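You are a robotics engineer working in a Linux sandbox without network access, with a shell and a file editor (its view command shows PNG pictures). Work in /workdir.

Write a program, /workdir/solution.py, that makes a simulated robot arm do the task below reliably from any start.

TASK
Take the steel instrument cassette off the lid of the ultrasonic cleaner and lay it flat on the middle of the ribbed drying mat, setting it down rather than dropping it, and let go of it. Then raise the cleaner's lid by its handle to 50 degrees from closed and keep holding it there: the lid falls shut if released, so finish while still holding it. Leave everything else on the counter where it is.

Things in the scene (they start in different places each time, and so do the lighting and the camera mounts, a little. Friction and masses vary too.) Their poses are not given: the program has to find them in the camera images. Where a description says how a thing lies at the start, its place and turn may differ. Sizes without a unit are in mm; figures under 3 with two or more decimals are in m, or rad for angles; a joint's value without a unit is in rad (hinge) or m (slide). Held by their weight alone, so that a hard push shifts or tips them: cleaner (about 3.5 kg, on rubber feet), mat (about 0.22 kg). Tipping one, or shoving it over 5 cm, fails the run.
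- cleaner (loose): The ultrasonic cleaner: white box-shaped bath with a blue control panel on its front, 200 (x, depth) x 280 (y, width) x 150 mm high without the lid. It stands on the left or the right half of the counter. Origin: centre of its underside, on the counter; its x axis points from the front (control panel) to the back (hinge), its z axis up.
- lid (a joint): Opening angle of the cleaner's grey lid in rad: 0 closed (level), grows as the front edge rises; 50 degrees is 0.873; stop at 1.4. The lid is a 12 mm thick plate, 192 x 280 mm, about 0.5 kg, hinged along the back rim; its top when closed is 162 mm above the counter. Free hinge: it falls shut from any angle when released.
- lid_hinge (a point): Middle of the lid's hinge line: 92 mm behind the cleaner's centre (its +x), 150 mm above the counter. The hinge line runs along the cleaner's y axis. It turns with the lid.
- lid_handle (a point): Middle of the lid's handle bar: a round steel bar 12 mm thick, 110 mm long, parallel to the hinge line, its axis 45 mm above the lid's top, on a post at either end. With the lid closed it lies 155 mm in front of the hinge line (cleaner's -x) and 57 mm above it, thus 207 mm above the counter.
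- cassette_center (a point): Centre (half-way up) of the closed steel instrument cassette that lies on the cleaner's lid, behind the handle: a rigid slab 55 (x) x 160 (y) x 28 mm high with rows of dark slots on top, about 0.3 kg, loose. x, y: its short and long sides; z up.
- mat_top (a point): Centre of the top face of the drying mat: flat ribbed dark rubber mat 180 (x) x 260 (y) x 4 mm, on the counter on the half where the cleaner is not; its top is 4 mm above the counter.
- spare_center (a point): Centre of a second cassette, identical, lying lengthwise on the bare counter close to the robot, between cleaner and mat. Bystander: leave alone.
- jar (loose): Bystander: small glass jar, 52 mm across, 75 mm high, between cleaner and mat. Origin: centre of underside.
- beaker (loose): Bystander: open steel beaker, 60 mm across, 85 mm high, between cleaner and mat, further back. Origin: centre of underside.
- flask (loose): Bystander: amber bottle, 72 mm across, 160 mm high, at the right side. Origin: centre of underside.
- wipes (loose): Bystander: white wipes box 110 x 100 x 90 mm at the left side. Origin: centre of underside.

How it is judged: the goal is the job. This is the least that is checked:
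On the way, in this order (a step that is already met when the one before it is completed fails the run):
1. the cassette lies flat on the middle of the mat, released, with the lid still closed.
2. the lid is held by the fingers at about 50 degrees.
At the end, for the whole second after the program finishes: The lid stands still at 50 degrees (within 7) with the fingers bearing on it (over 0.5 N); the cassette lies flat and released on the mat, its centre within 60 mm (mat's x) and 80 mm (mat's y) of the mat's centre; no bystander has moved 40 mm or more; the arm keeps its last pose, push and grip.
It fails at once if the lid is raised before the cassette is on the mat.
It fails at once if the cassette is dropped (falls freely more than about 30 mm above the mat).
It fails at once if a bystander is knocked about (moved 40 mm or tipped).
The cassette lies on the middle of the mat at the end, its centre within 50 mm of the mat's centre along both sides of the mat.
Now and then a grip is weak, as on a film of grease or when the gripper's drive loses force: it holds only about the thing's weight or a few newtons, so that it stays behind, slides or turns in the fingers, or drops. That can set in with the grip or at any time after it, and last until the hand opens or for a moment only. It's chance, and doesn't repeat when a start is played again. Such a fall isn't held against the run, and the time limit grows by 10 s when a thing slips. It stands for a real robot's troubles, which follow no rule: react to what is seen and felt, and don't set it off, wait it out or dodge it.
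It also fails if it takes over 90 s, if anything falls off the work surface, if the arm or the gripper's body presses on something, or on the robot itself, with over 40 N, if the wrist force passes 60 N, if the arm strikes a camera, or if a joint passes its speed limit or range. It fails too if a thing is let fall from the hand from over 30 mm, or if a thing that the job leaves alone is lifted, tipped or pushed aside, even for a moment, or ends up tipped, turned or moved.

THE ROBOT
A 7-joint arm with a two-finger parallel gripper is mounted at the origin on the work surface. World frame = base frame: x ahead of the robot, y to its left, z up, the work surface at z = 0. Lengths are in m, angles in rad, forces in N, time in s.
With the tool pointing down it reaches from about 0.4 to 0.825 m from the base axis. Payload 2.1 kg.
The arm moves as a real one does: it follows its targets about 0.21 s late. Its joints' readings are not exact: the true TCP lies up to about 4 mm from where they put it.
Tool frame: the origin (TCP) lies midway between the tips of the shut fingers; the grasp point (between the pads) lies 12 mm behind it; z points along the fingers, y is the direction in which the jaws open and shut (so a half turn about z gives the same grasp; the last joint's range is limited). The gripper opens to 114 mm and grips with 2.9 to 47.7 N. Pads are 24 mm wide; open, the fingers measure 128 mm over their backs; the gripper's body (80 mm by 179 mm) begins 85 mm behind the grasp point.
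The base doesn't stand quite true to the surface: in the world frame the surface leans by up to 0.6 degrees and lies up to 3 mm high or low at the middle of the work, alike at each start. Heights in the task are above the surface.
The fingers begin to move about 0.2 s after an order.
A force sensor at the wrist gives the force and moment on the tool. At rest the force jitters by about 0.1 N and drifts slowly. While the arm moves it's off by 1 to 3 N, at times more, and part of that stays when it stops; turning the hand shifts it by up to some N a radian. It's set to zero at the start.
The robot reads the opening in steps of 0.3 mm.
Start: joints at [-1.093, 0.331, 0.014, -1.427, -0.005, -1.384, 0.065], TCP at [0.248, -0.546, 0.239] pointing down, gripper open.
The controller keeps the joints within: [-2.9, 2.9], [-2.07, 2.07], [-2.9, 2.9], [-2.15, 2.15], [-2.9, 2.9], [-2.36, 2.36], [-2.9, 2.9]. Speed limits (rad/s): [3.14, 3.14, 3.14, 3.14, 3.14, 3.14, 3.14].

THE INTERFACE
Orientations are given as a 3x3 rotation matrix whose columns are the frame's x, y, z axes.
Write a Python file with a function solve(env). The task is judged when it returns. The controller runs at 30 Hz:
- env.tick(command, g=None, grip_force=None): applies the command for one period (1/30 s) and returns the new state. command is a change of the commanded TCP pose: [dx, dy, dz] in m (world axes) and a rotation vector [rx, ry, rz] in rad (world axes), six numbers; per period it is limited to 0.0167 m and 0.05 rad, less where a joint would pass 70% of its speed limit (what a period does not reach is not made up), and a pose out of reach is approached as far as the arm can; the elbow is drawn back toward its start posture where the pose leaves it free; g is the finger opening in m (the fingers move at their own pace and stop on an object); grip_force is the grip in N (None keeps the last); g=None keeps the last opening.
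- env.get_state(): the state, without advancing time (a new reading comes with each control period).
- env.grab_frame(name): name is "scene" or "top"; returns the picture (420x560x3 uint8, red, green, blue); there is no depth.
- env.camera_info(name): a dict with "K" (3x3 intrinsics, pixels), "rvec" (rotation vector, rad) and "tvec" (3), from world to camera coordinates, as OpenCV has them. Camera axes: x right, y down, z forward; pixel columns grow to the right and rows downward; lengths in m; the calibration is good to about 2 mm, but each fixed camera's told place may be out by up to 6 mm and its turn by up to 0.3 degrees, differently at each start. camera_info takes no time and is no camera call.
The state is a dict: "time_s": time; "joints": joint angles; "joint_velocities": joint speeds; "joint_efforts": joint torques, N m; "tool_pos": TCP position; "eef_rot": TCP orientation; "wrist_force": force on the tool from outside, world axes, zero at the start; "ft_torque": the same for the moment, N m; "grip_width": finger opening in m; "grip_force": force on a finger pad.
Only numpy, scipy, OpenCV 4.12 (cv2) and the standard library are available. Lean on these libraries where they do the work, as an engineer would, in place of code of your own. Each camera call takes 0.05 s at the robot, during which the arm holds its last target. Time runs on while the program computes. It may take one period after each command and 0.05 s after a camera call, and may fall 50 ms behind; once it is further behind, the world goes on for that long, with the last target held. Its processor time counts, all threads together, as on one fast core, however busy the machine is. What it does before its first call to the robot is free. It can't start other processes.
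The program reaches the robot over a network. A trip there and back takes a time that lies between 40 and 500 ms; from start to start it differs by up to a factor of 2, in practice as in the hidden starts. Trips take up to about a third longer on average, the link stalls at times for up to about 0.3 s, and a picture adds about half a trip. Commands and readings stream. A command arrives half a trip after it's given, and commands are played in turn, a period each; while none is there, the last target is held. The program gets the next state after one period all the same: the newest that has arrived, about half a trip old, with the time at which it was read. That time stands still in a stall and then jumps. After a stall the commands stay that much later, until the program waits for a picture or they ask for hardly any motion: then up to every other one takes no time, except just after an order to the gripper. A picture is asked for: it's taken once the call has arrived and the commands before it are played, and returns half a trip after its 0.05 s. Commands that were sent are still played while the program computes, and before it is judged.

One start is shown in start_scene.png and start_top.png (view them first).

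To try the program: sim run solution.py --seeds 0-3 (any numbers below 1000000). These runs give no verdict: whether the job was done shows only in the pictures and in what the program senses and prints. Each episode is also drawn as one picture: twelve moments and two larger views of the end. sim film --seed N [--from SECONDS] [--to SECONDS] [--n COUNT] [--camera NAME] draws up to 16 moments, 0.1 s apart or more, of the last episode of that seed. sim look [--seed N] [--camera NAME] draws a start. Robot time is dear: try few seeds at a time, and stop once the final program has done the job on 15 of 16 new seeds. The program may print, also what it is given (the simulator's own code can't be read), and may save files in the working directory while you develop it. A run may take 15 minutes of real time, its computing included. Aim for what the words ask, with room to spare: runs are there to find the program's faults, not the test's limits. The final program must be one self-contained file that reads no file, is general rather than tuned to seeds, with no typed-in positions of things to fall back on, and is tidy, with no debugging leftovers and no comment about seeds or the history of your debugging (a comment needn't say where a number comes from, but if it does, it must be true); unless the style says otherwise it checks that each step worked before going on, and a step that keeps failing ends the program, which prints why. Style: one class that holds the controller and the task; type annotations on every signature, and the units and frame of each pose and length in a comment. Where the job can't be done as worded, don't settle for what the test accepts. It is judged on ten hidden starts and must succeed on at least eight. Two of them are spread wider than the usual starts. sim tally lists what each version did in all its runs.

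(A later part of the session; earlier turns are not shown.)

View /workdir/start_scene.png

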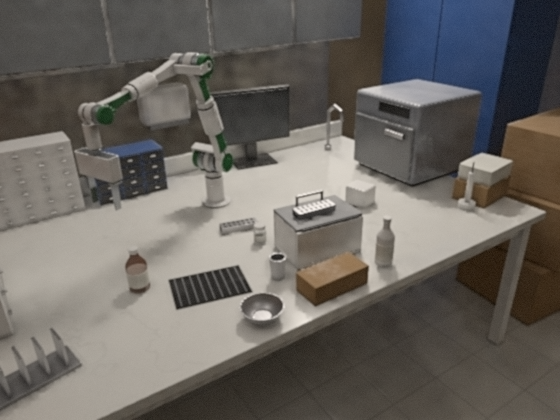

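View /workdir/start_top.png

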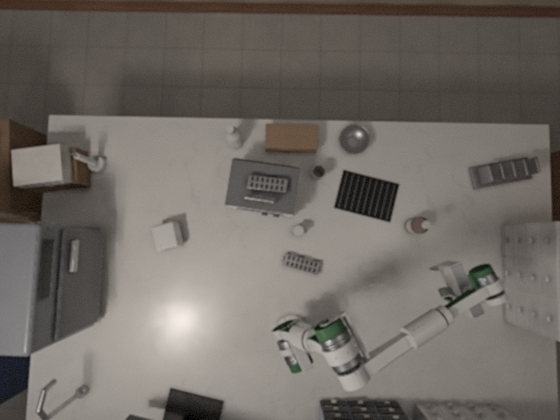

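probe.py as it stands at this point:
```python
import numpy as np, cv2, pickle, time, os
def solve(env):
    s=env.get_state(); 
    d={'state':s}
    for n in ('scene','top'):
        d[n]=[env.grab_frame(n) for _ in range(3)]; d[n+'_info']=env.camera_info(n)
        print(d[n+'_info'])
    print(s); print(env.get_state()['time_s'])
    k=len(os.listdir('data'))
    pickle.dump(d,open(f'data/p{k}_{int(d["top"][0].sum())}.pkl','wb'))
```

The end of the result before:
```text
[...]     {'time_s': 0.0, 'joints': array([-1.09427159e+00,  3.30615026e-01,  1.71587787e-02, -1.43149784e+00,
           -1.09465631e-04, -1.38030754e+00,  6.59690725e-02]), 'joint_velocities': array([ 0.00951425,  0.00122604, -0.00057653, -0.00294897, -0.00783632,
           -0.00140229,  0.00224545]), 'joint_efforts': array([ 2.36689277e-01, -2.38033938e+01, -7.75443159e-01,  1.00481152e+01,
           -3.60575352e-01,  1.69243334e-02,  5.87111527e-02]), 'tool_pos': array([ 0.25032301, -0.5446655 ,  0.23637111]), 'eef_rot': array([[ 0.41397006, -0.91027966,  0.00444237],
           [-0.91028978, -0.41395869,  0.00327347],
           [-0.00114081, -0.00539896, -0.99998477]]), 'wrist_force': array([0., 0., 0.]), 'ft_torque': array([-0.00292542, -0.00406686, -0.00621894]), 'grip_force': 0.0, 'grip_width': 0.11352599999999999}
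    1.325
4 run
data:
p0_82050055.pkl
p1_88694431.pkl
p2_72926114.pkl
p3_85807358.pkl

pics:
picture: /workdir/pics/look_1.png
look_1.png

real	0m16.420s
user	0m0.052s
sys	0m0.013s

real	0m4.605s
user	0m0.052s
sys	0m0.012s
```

```bash
cd /workdir; sim run probe.py --seeds 4-11 | grep seed; cat > v.py <<'E'
import pickle,glob,cv2,numpy as np
fs=sorted(glob.glob('data/p*.pkl'),key=lambda f:int(f.split('/p')[1].split('_')[0]))
D=[pickle.load(open(f,'rb')) for f in fs]
if __name__=='__main__':
  for n,(x0,y0,x1,y1) in (('top',(130,100,450,310)),('scene',(110,140,430,350))):
    ims=[cv2.resize(d[n][0][y0:y1,x0:x1,::-1],None,fx=2,fy=2,interpolation=cv2.INTER_CUBIC) for d in D]
    cv2.imwrite(f'pics/{n}_all.png',np.vstack([np.hstack(ims[i:i+3]) for i in range(0,12,3)]))
  print(np.std(D[0]['top'][0].astype(float)-D[0]['top'][1]))
  for d in D:
    for n in ('top','scene'):
        R=cv2.Rodrigues(d[n+'_info']['rvec'])[0]; print(n,-R.T@d[n+'_info']['tvec'],end=' ')
    print()
E
python3 v.py
```

View /workdir/pics/top_all.png

View /workdir/pics/scene_all.png

```text
seed 4: ran (3.14 s)
seed 5: ran (3.12 s)
seed 6: ran (2.81 s)
seed 7: ran (2.59 s)
seed 8: ran (3.01 s)
seed 9: ran (2.63 s)
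seed 10: ran (3.35 s)
seed 11: ran (2.93 s)
2.1603800244450646
top [0.40641998 0.04875028 1.55828968] scene [ 1.86627622 -0.87048279  0.97283362] 
top [0.39929864 0.0380623  1.53103762] scene [ 1.84782441 -0.86121885  0.98591774] 
top [0.39338497 0.06554984 1.5574854 ] scene [ 1.86704458 -0.85504012  0.97157753] 
top [0.38192295 0.04860261 1.55222075] scene [ 1.85038089 -0.882574    0.94749402] 
top [0.39182095 0.06045938 1.54323932] scene [ 1.85406873 -0.87340209  0.97173401] 
top [0.37862062 0.03919992 1.5362427 ] scene [ 1.84183255 -0.87834047  0.94689207] 
top [0.41900179 0.03445806 1.54544084] scene [ 1.84944082 -0.86700602  0.9784399 ] 
top [0.38299985 0.03549455 1.55558303] scene [ 1.86384551 -0.8453994   0.97252725] 
top [0.39231763 0.04789989 1.55684762] scene [ 1.85520144 -0.85414899  0.95859976] 
top [0.41384981 0.05707294 1.54791212] scene [ 1.88088749 -0.86194156  0.9463519 ] 
top [0.4187924  0.03886962 1.56226237] scene [ 1.85088329 -0.85628853  0.9700214 ] 
top [0.38894952 0.04044386 1.56271972] scene [ 1.84246878 -0.84477713  0.97100929]
```

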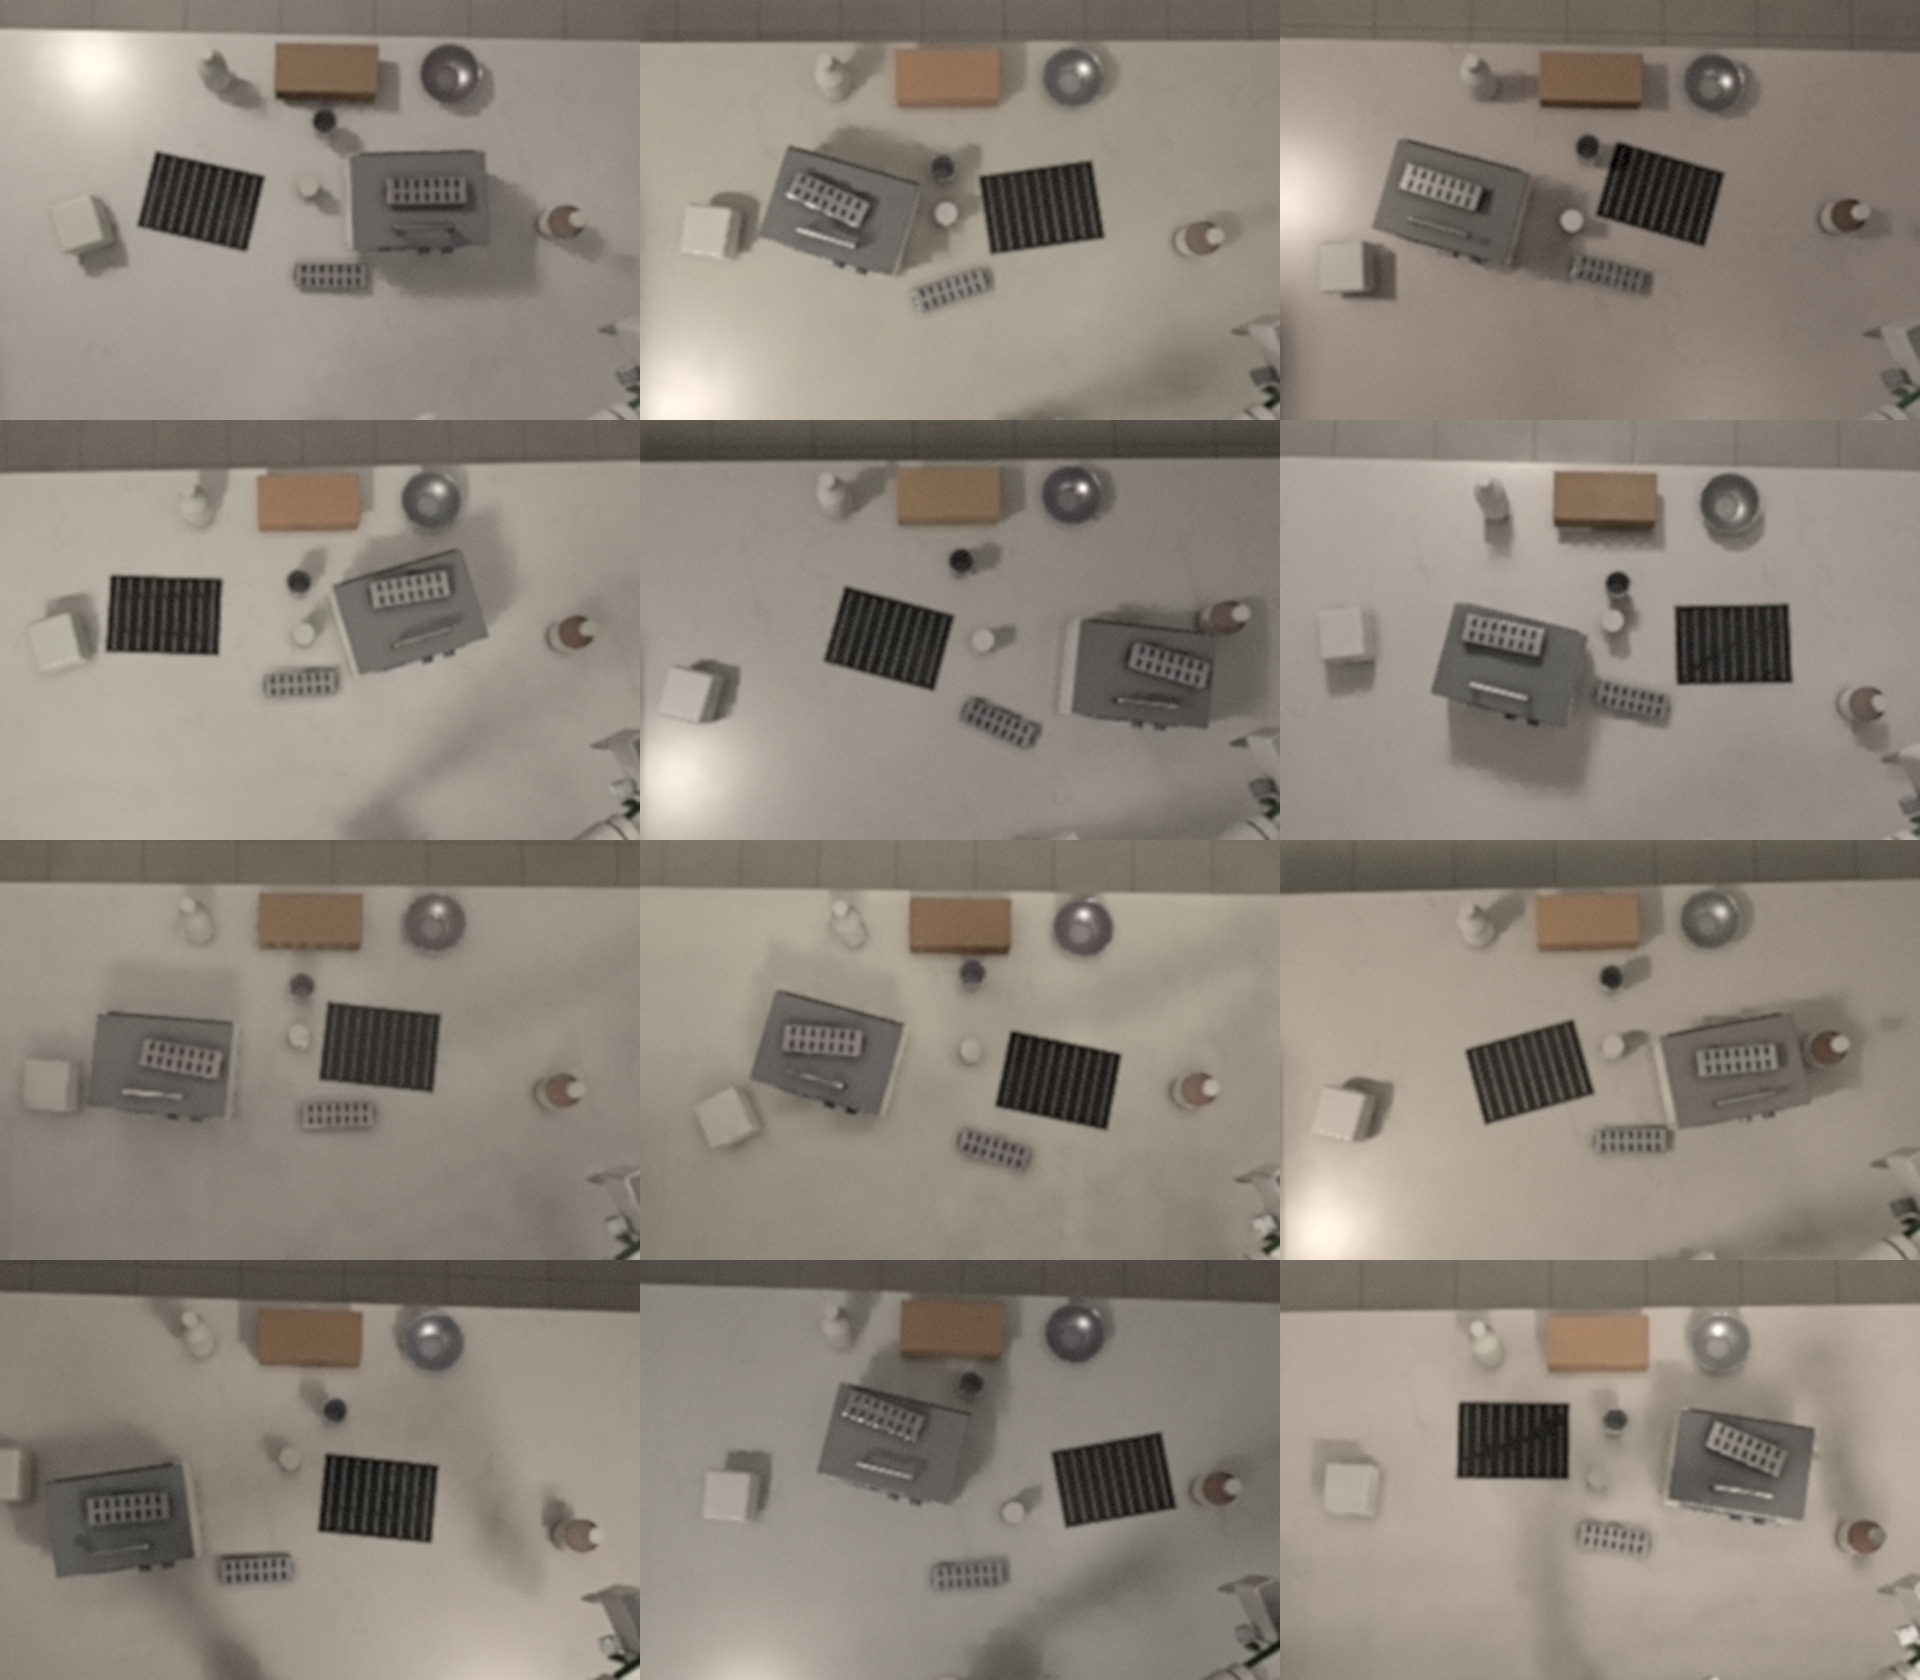

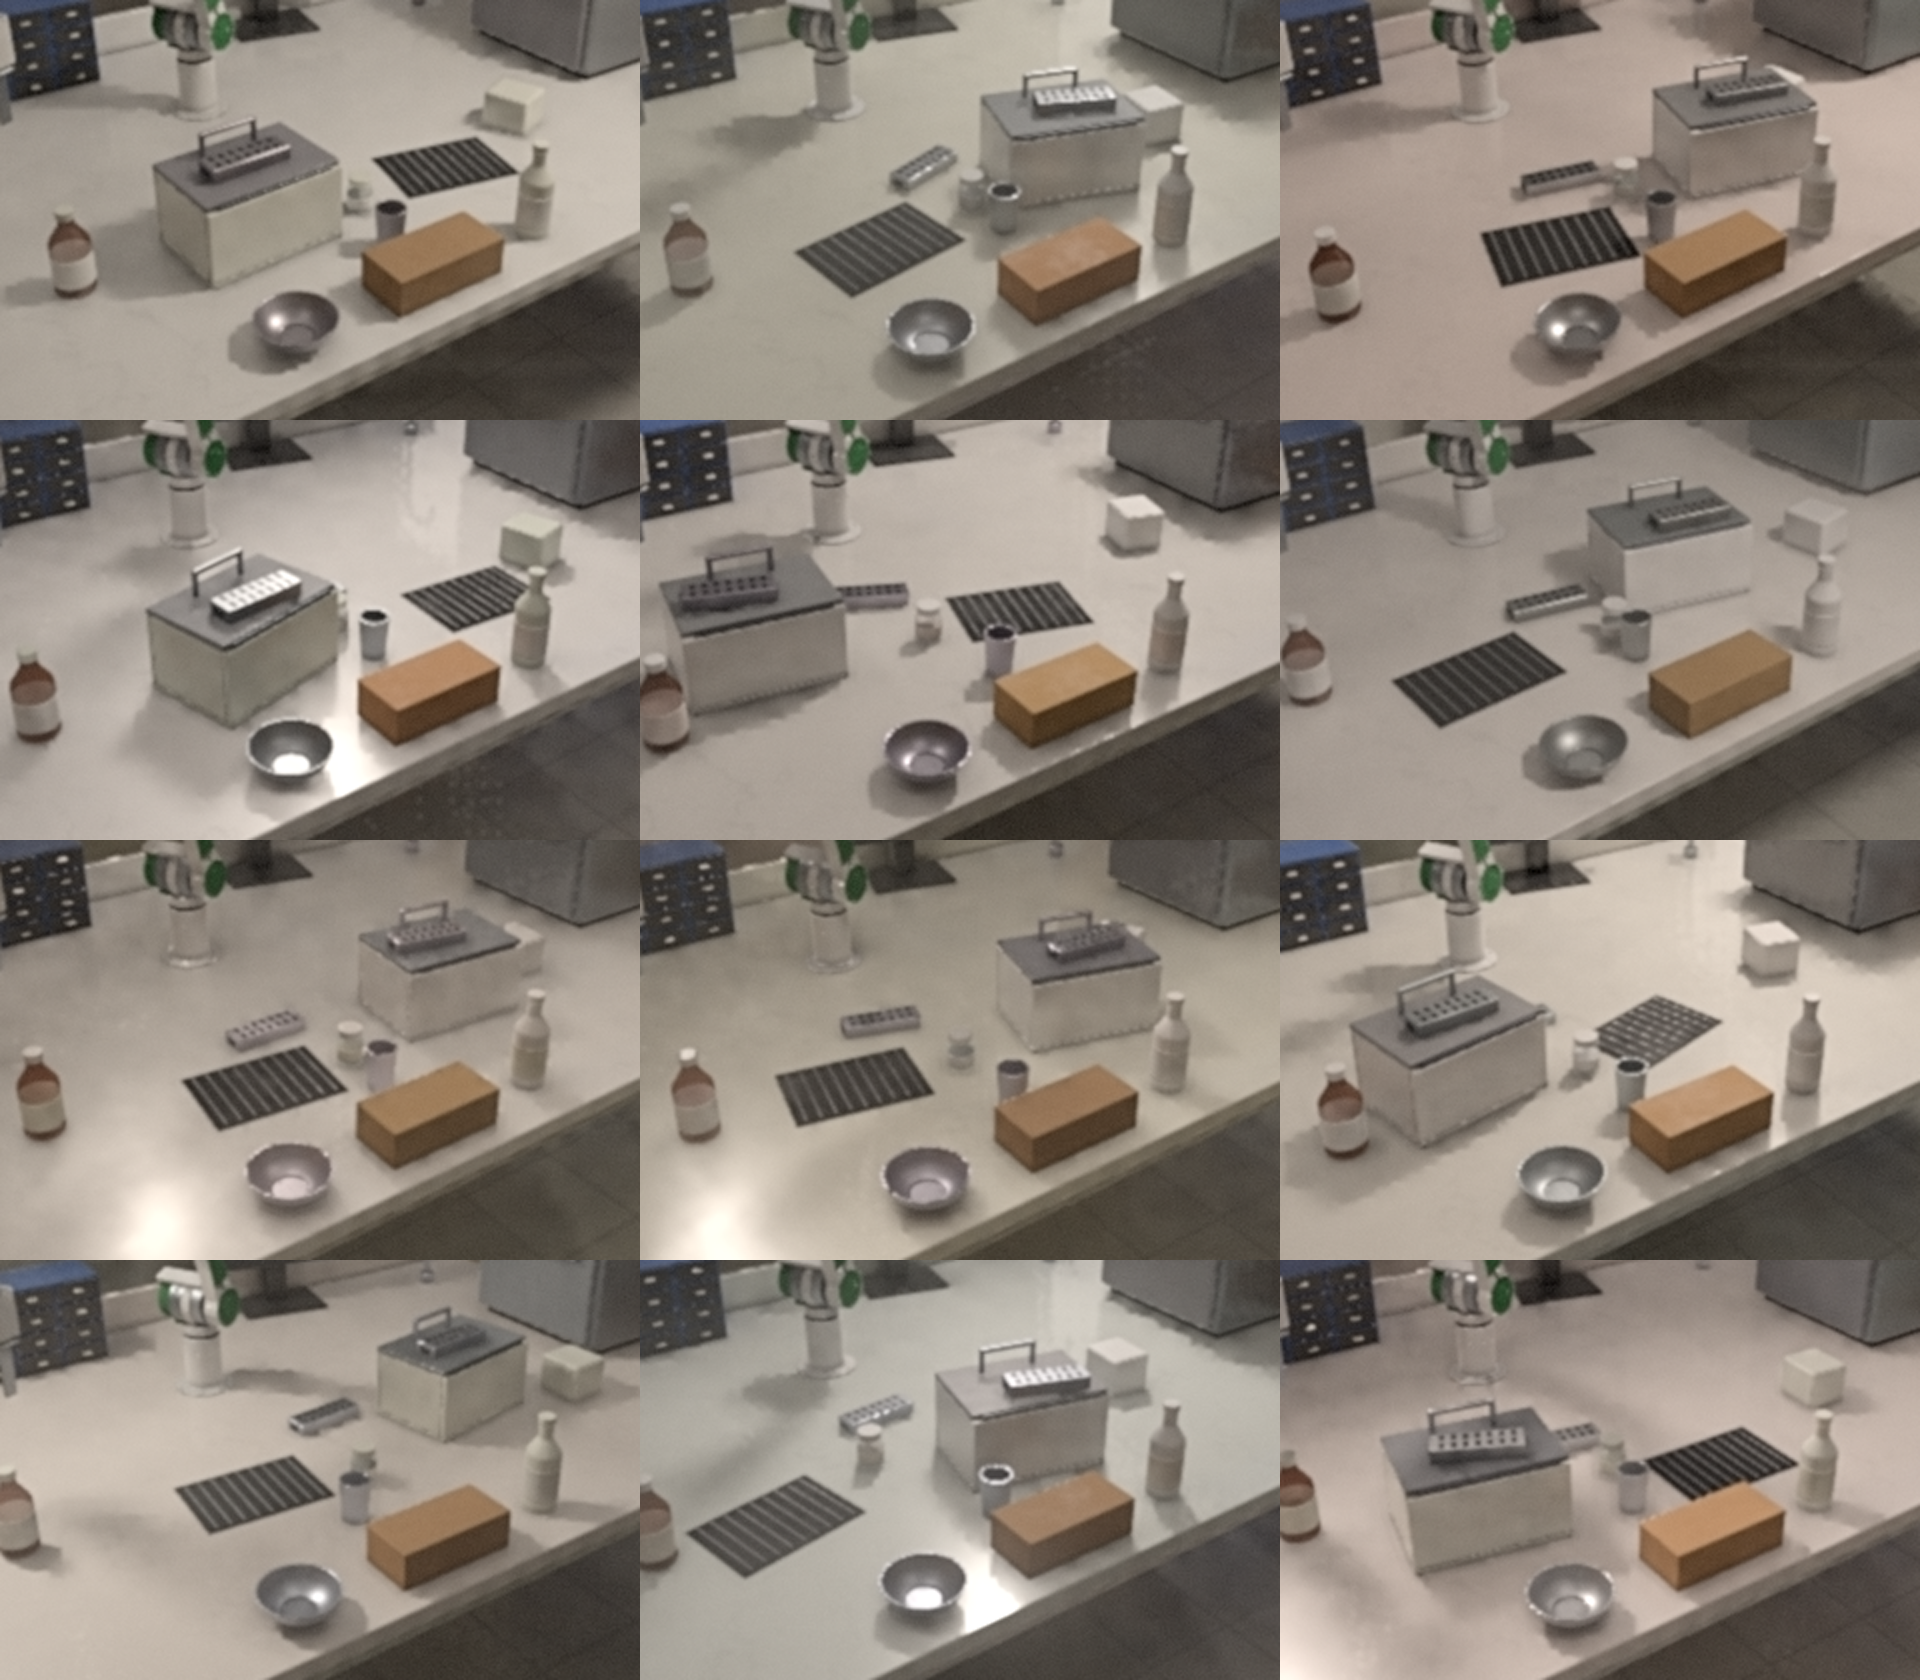

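```bash
cd /workdir; cat > v2.py <<'E'
from v import *
def rect(d,n,z,x0,x1,y0,y1,res):
    i=d[n+'_info'];R=cv2.Rodrigues(i['rvec'])[0]
    P=i['K']@np.c_[R,i['tvec']]
    A=np.array([[0,-res,x1],[-res,0,y1],[0,0,z],[0,0,1]])
    im=np.mean(d[n],0).astype(np.float32)
    return cv2.warpPerspective(im,P@A,(int((y1-y0)/res),int((x1-x0)/res)),flags=cv2.INTER_CUBIC|cv2.WARP_INVERSE_MAP)
if __name__=='__main__':
  side=[-1,1,1,-1,-1,1,1,1,-1,1,1,-1]
  ims=[np.clip(rect(d,'top',.19,.4,.82,s*.26-.24,s*.26+.24,.001)[...,::-1]*1.3,0,255) for d,s in zip(D,side)]
  cv2.imwrite('pics/r.png',np.vstack([np.hstack(ims[i:i+4]) for i in range(0,12,4)]))
E
python3 v2.py
```

View /workdir/pics/r.png

```text
[ WARN:0@0.271] global loadsave.cpp:1063 imwrite_ Unsupported depth image for selected encoder is fallbacked to CV_8U.
```

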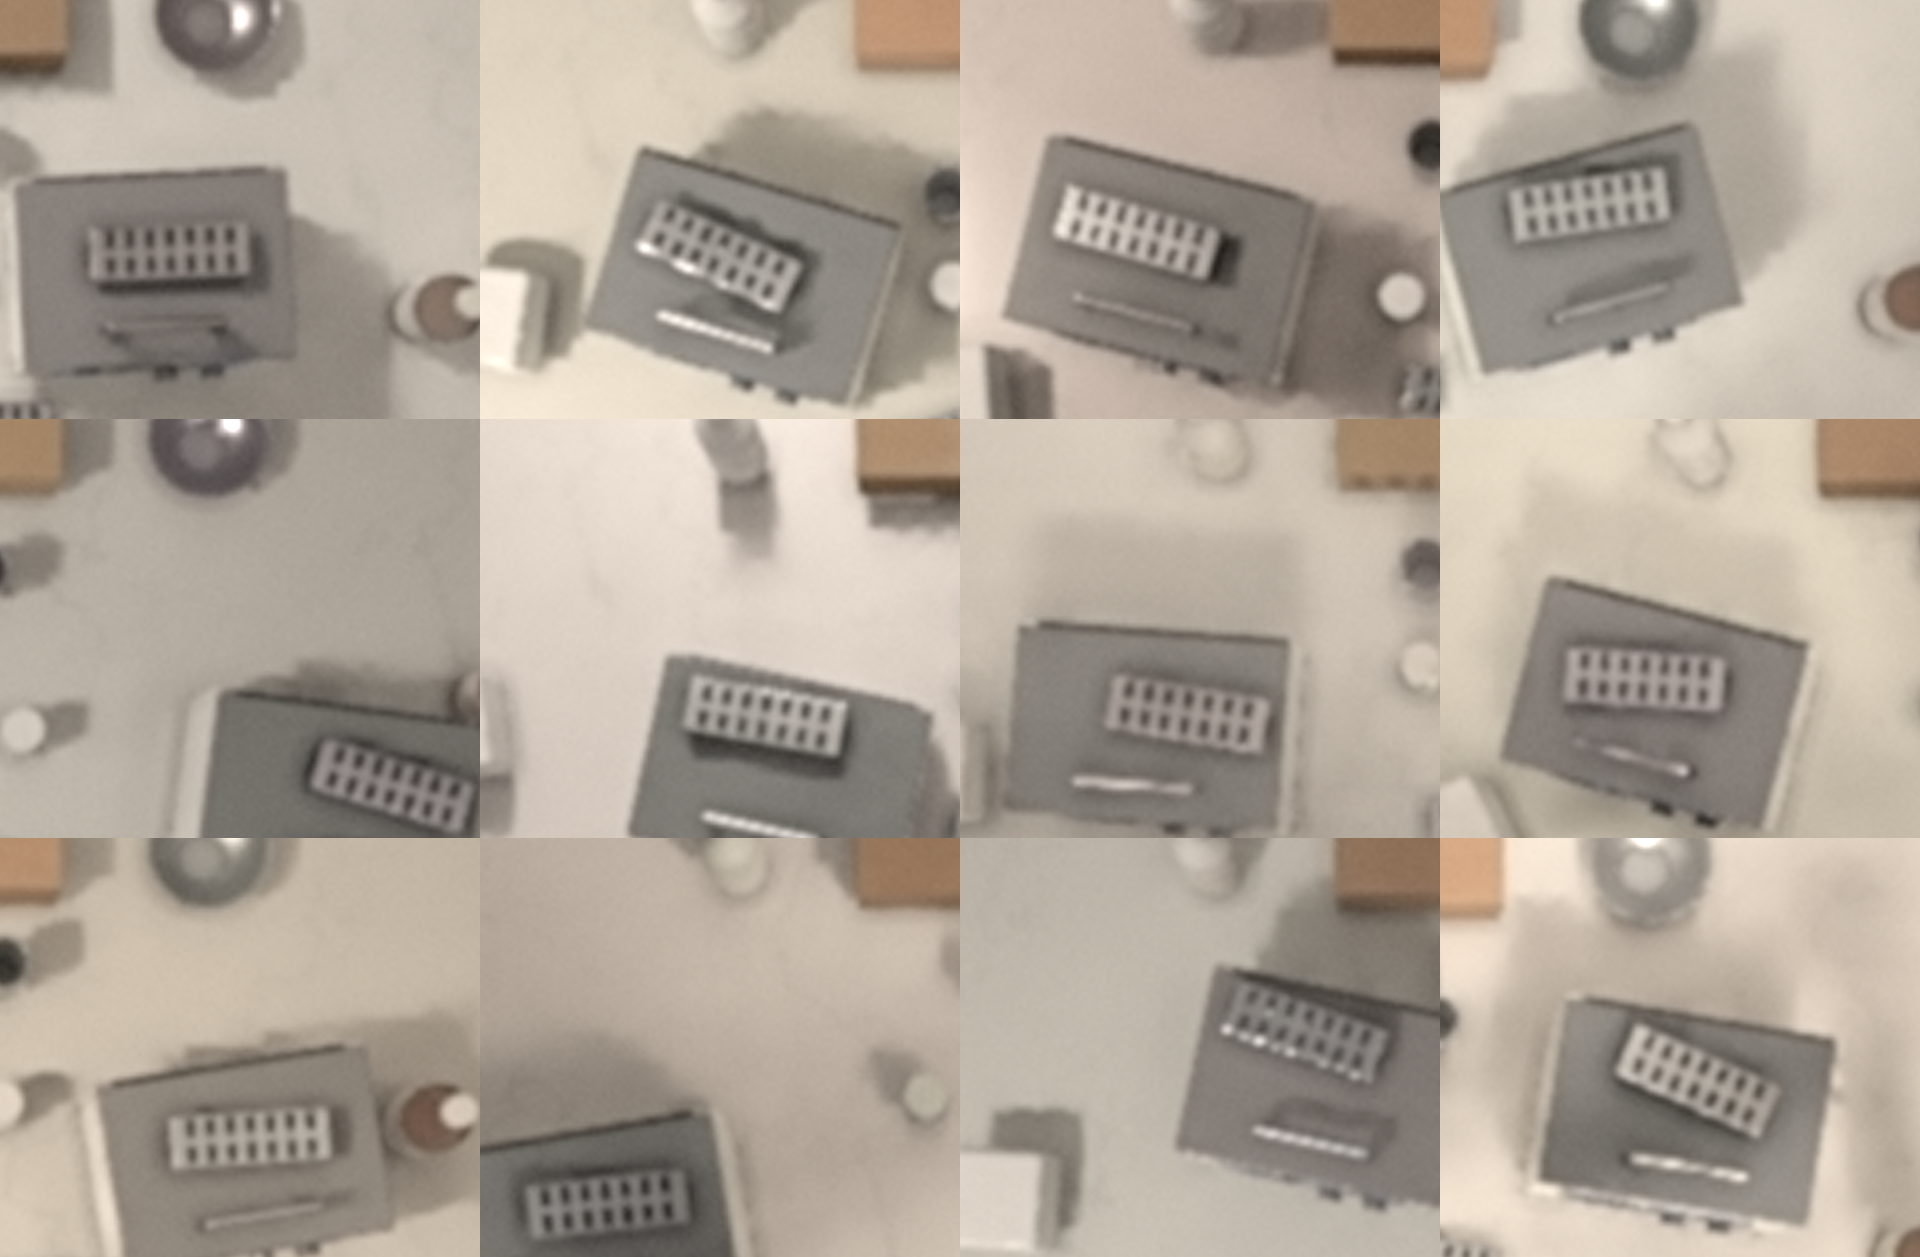

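```bash
cd /workdir; cat > p1.py <<'E'
from v import *
import time
from scipy import optimize, ndimage, special
cv2.setNumThreads(1)
def view(d,n):
    i=d[n+'_info'];R=cv2.Rodrigues(i['rvec'])[0]
    return np.log(np.mean(d[n][:2],0).mean(2).astype(np.float32)+8), i['K']@np.c_[R,i['tvec']]
def patch(v,c,yaw,z,half,res):
    im,P=v; nx,ny=[int(round(h/res)) for h in half]
    co,si=np.cos(yaw),np.sin(yaw)
    T=np.array([[co,-si,c[0]],[si,co,c[1]],[0,0,z],[0,0,1]])@np.array([[0,res,-nx*res],[res,0,-ny*res],[0,0,1]])
    return cv2.warpPerspective(im,P@T,(2*ny+1,2*nx+1),flags=cv2.INTER_CUBIC|cv2.WARP_INVERSE_MAP,borderMode=cv2.BORDER_REPLICATE)
def tmpl(res,pitch=.0205,row=.0125,sl=.016,sw=.007,b=.003):
    x=np.arange(-round(.024/res),round(.024/res)+1)*res; y=np.arange(-round(.076/res),round(.076/res)+1)*res
    f=lambda t,w:special.ndtr((t+w/2)/b)-special.ndtr((t-w/2)/b)
    return -np.outer(sum(f(x-r,sl) for r in (-row,row)),sum(f(y-k*pitch,sw) for k in range(-3,4))).astype(np.float32)
def ncc(a,b): return cv2.matchTemplate(a,b,cv2.TM_CCOEFF_NORMED)
def find(v,z,c=(.55,0),half=.62):
    res=.003;T=tmpl(res);best=[]
    for yaw in np.radians(np.arange(-44,45,4)):
        s=ncc(patch(v,c,yaw,z,(half,half),res),T)
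        _,m,_,(j,i)=cv2.minMaxLoc(s); o=(np.array([i,j])-(np.array(s.shape)-1)/2)*res
        co,si=np.cos(yaw),np.sin(yaw)
        best.append((m,c[0]+co*o[0]-si*o[1],c[1]+si*o[0]+co*o[1],yaw))
    return max(best)
if __name__=='__main__':
  for d in D:
    v=view(d,'top')
    for z in (.19,.028):
        t=time.time();m,*p=find(v,z)
        f=lambda q:-ncc(patch(v,q[:2],q[2],z,(.024,.076),.002),tmpl(.002,*q[3:]))[0,0]
        q0=np.r_[p,.0205,.0125,.016,.007]
        r=optimize.minimize(f,q0,method='Nelder-Mead',options=dict(initial_simplex=np.vstack([q0,q0+np.diag([.002,.002,.02,.0005,.001,.002,.001])])))
        print(z,round(m,2),round(-r.fun,2),np.round(r.x,4),round(time.time()-t,2))
E
python3 p1.py
```

```text
0.19 0.84 0.96 [ 0.5698 -0.19    0.0361  0.02    0.0137  0.0171  0.0062] 0.21
0.028 0.9 0.96 [ 0.3931 -0.0063  0.0125  0.0201  0.014   0.0163  0.008 ] 0.21
0.19 0.8 0.88 [ 0.5673  0.2613 -0.4433  0.02    0.0129  0.0142  0.0078] 0.27
0.028 0.87 0.96 [0.3831 0.018  0.3161 0.0201 0.0139 0.0189 0.0086] 0.25
0.19 0.74 0.83 [ 0.588   0.3232 -0.2901  0.0201  0.0143  0.0188  0.0058] 0.2
0.028 0.85 0.92 [ 0.4216 -0.0269 -0.2313  0.0201  0.0136  0.0176  0.0077] 0.26
0.19 0.86 0.95 [ 0.6163 -0.1695  0.1421  0.0199  0.0142  0.018   0.0062] 0.28
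0.028 0.86 0.96 [0.4348 0.0573 0.0305 0.02   0.0137 0.0161 0.008 ] 0.22
0.19 0.84 0.92 [ 0.4541 -0.4129 -0.2986  0.02    0.0139  0.0175  0.0066] 0.2
0.028 0.85 0.94 [ 0.3381 -0.0829 -0.4408  0.0199  0.014   0.017   0.0077] 0.26
0.19 0.83 0.94 [ 0.5231  0.2162 -0.1804  0.02    0.013   0.0151  0.0072] 0.39
0.028 0.88 0.95 [ 0.4053 -0.0545 -0.1894  0.0201  0.0135  0.0151  0.0072] 0.23
0.19 0.84 0.96 [ 0.5269  0.274  -0.1646  0.02    0.0133  0.0164  0.008 ] 0.26
0.028 0.85 0.96 [ 0.4207 -0.0493  0.0326  0.02    0.0133  0.0157  0.0083] 0.32
0.19 0.88 0.96 [ 0.561   0.2965 -0.0701  0.02    0.0135  0.0169  0.0075] 0.22
0.028 0.91 0.96 [ 0.3414 -0.0621 -0.2866  0.02    0.0134  0.0154  0.008 ] 0.2
0.19 0.86 0.96 [ 0.5208 -0.2707  0.065   0.02    0.014   0.0174  0.0071] 0.21
0.028 0.85 0.96 [ 0.3606 -0.0616 -0.0288  0.02    0.0139  0.0167  0.008 ] 0.21
0.19 0.86 0.95 [0.4546 0.3738 0.108  0.0201 0.0135 0.0164 0.0072] 0.31
0.028 0.88 0.94 [0.3282 0.1237 0.084  0.0201 0.0134 0.0155 0.0069] 0.25
0.19 0.78 0.85 [ 0.6298  0.1554 -0.3467  0.02    0.0134  0.0142  0.008 ] 0.22
0.028 0.83 0.94 [ 0.2957 -0.0302  0.0938  0.0199  0.0141  0.0186  0.0087] 0.27
0.19 0.83 0.9 [ 0.5792 -0.2783 -0.4238  0.02    0.0134  0.0161  0.0074] 0.23
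0.028 0.86 0.95 [ 0.3989 -0.0141 -0.1683  0.0201  0.0136  0.0156  0.0065] 0.24
```

```bash
cd /workdir; cat > p2.py <<'E'
from p1 import *
def rot(a): return np.array([[np.cos(a),-np.sin(a)],[np.sin(a),np.cos(a)]])
def rscore(v,c,yaw,z,size,reach,res,sat):
    hx,hy=[int(round(s/2/res)) for s in size]; rx,ry=[int(round(r/res)) for r in reach]
    im=patch(v,c,yaw,z,((hx+rx+1)*res,(hy+ry+1)*res),res)
    gx,gy=[np.tanh(g/res/sat)[1:-1,1:-1] for g in np.gradient(im)]
    ex=cv2.blur(gx,(2*hy+1,1))[:,hy:-hy]; ey=cv2.blur(gy,(1,2*hx+1))[hx:-hx]
    return (ex[2*hx:]-ex[:-2*hx]+ey[:,2*hy:]-ey[:,:-2*hy])/4
def frect(v,c,z,size,reach,res=.004,sat=15):
    best=[]
    for yaw in np.radians(np.arange(-50,51,2)):
        s=rscore(v,c,yaw,z,size,reach,res,sat)
        _,m,_,(j,i)=cv2.minMaxLoc(s); o=(np.array([i,j])-(np.array(s.shape)-1)/2)*res
        best.append((m,*(c+rot(yaw)@o),yaw))
    m,*p=max(best)
    q0=np.array(p)
    r=optimize.minimize(lambda q:-rscore(v,q[:2],q[2],z,size,(0,0),.002,2*sat)[0,0],q0,method='Nelder-Mead',options=dict(xatol=3e-4,fatol=1e-3,initial_simplex=np.vstack([q0,q0+np.diag([.002,.002,.02])])))
    return m,r.x
def proj(v,pts):
    h=np.c_[pts,np.ones(len(pts))]@v[1].T; return h[:,:2]/h[:,2:]
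if __name__=='__main__':
  out={'top':[],'scene':[]}
  for d in D:
    v=view(d,'top');vs=view(d,'scene')
    m,*p=find(v,.19);t=time.time()
    ml,l=frect(v,np.array(p[:2]),.162,(.192,.28),(.1,.14))
    t1=time.time()
    mm,mt=frect(v,np.array([.55,-np.sign(l[1])*.28]),.004,(.18,.26),(.3,.3),sat=40)
    t2=time.time()
    ms,ls=frect(vs,l[:2],.162,(.192,.28),(.04,.04))
    ms2,ms_=frect(vs,mt[:2],.004,(.18,.26),(.04,.04),sat=40)
    print(round(ml,2),l.round(3),round(mm,2),mt.round(3),'cass in lid',(rot(-l[2])@(p[:2]-l[:2])).round(3),round(p[2]-l[2],2),'| scene',round(ms,2),(ls-l).round(3),(ms_-mt).round(3),round(t1-t,2),round(t2-t1,2))
    for n,vv in (('top',v),('scene',vs)):
        im=cv2.resize(d[n][0][...,::-1],None,fx=4,fy=4,interpolation=cv2.INTER_CUBIC)
        def dr(q,pts,z,col):
            w=np.c_[np.array(pts)@rot(q[2]).T+q[:2],np.full(len(pts),z)]
            cv2.polylines(im,[((proj(vv,w)+.5)*4-.5).round().astype(np.int32)],True,col,1)
        R=lambda a,b:[(a,b),(a,-b),(-a,-b),(-a,b)]
        dr(l,R(.096,.14),.162,(0,0,255));dr(l,[(-.059,-.055),(-.059,.055)],.207,(0,255,0));dr(np.array(p),R(.0275,.08),.19,(255,0,0))
        c=(proj(vv,np.array([[l[0],l[1],.162]]))[0]*4).astype(int)
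        out[n].append(im[c[1]-160:c[1]+160,c[0]-220:c[0]+220])
  a=out['top']+out['scene']
  cv2.imwrite('pics/r.png',np.vstack([np.hstack(a[i:i+4]) for i in range(0,24,4)]))
E
python3 p2.py
```

View /workdir/pics/r.png

```text
0.58 [ 0.558 -0.18   0.028] 0.97 [ 0.555  0.293 -0.205] cass in lid [ 0.012 -0.009] -0.03 | scene 0.71 [ 0.018 -0.005  0.005] [ 0.006 -0.004  0.004] 0.06 0.09
0.72 [ 0.548  0.242 -0.292] 0.98 [ 0.567 -0.189  0.136] cass in lid [0.013 0.024] -0.13 | scene 0.38 [ 0.015 -0.041 -0.305] [-0.019  0.008  0.001] 0.06 0.09
0.58 [ 0.569  0.304 -0.231] 0.98 [ 0.607 -0.145 -0.267] cass in lid [0.013 0.023] -0.05 | scene 0.7 [ 0.003 -0.001 -0.027] [-0.007  0.004  0.005] 0.06 0.09
0.81 [ 0.575 -0.173  0.271] 0.98 [ 0.6    0.365 -0.053] cass in lid [ 0.04  -0.007] -0.13 | scene 0.63 [ 0.027 -0.018 -0.007] [ 0.009 -0.012 -0.   ] 0.05 0.09
0.67 [ 0.441 -0.37  -0.13 ] 0.98 [ 0.533  0.156 -0.276] cass in lid [ 0.018 -0.04 ] -0.15 | scene 0.62 [ 0.014 -0.01  -0.004] [-0.002 -0.005  0.003] 0.06 0.09
0.64 [ 0.466  0.204 -0.215] 0.98 [ 0.537 -0.279  0.047] cass in lid [0.053 0.023] 0.08 | scene 0.67 [-0.015  0.011 -0.017] [-0.006  0.008 -0.007] 0.05 0.1
0.69 [ 0.517  0.319 -0.064] 0.97 [ 0.572 -0.145 -0.099] cass in lid [ 0.013 -0.045] -0.08 | scene 0.63 [ 0.013 -0.009  0.   ] [ 0.005 -0.    -0.001] 0.05 0.09
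0.77 [ 0.54   0.291 -0.256] 0.98 [ 0.499 -0.209 -0.202] cass in lid [0.02  0.011] 0.19 | scene 0.65 [ 0.004  0.002 -0.001] [-0.006  0.001  0.007] 0.06 0.09
0.62 [ 0.505 -0.275  0.165] 0.97 [0.524 0.162 0.249] cass in lid [0.017 0.003] -0.09 | scene 0.68 [0.004 0.002 0.003] [-0.012  0.004  0.008] 0.06 0.1
0.67 [0.433 0.397 0.169] 0.98 [ 0.497 -0.148 -0.078] cass in lid [ 0.018 -0.026] -0.03 | scene 0.68 [ 0.035 -0.025  0.002] [ 0.021 -0.005 -0.002] 0.07 0.11
0.7 [ 0.577  0.131 -0.217] 0.98 [ 0.521 -0.36   0.203] cass in lid [0.046 0.036] -0.13 | scene 0.51 [ 0.022 -0.004 -0.002] [0.01  0.002 0.003] 0.05 0.09
0.94 [ 0.551 -0.273 -0.162] 0.97 [ 0.627  0.216 -0.009] cass in lid [ 0.029 -0.001] -0.26 | scene 0.68 [ 0.017 -0.01  -0.001] [ 0.003 -0.006 -0.022] 0.05 0.1
```

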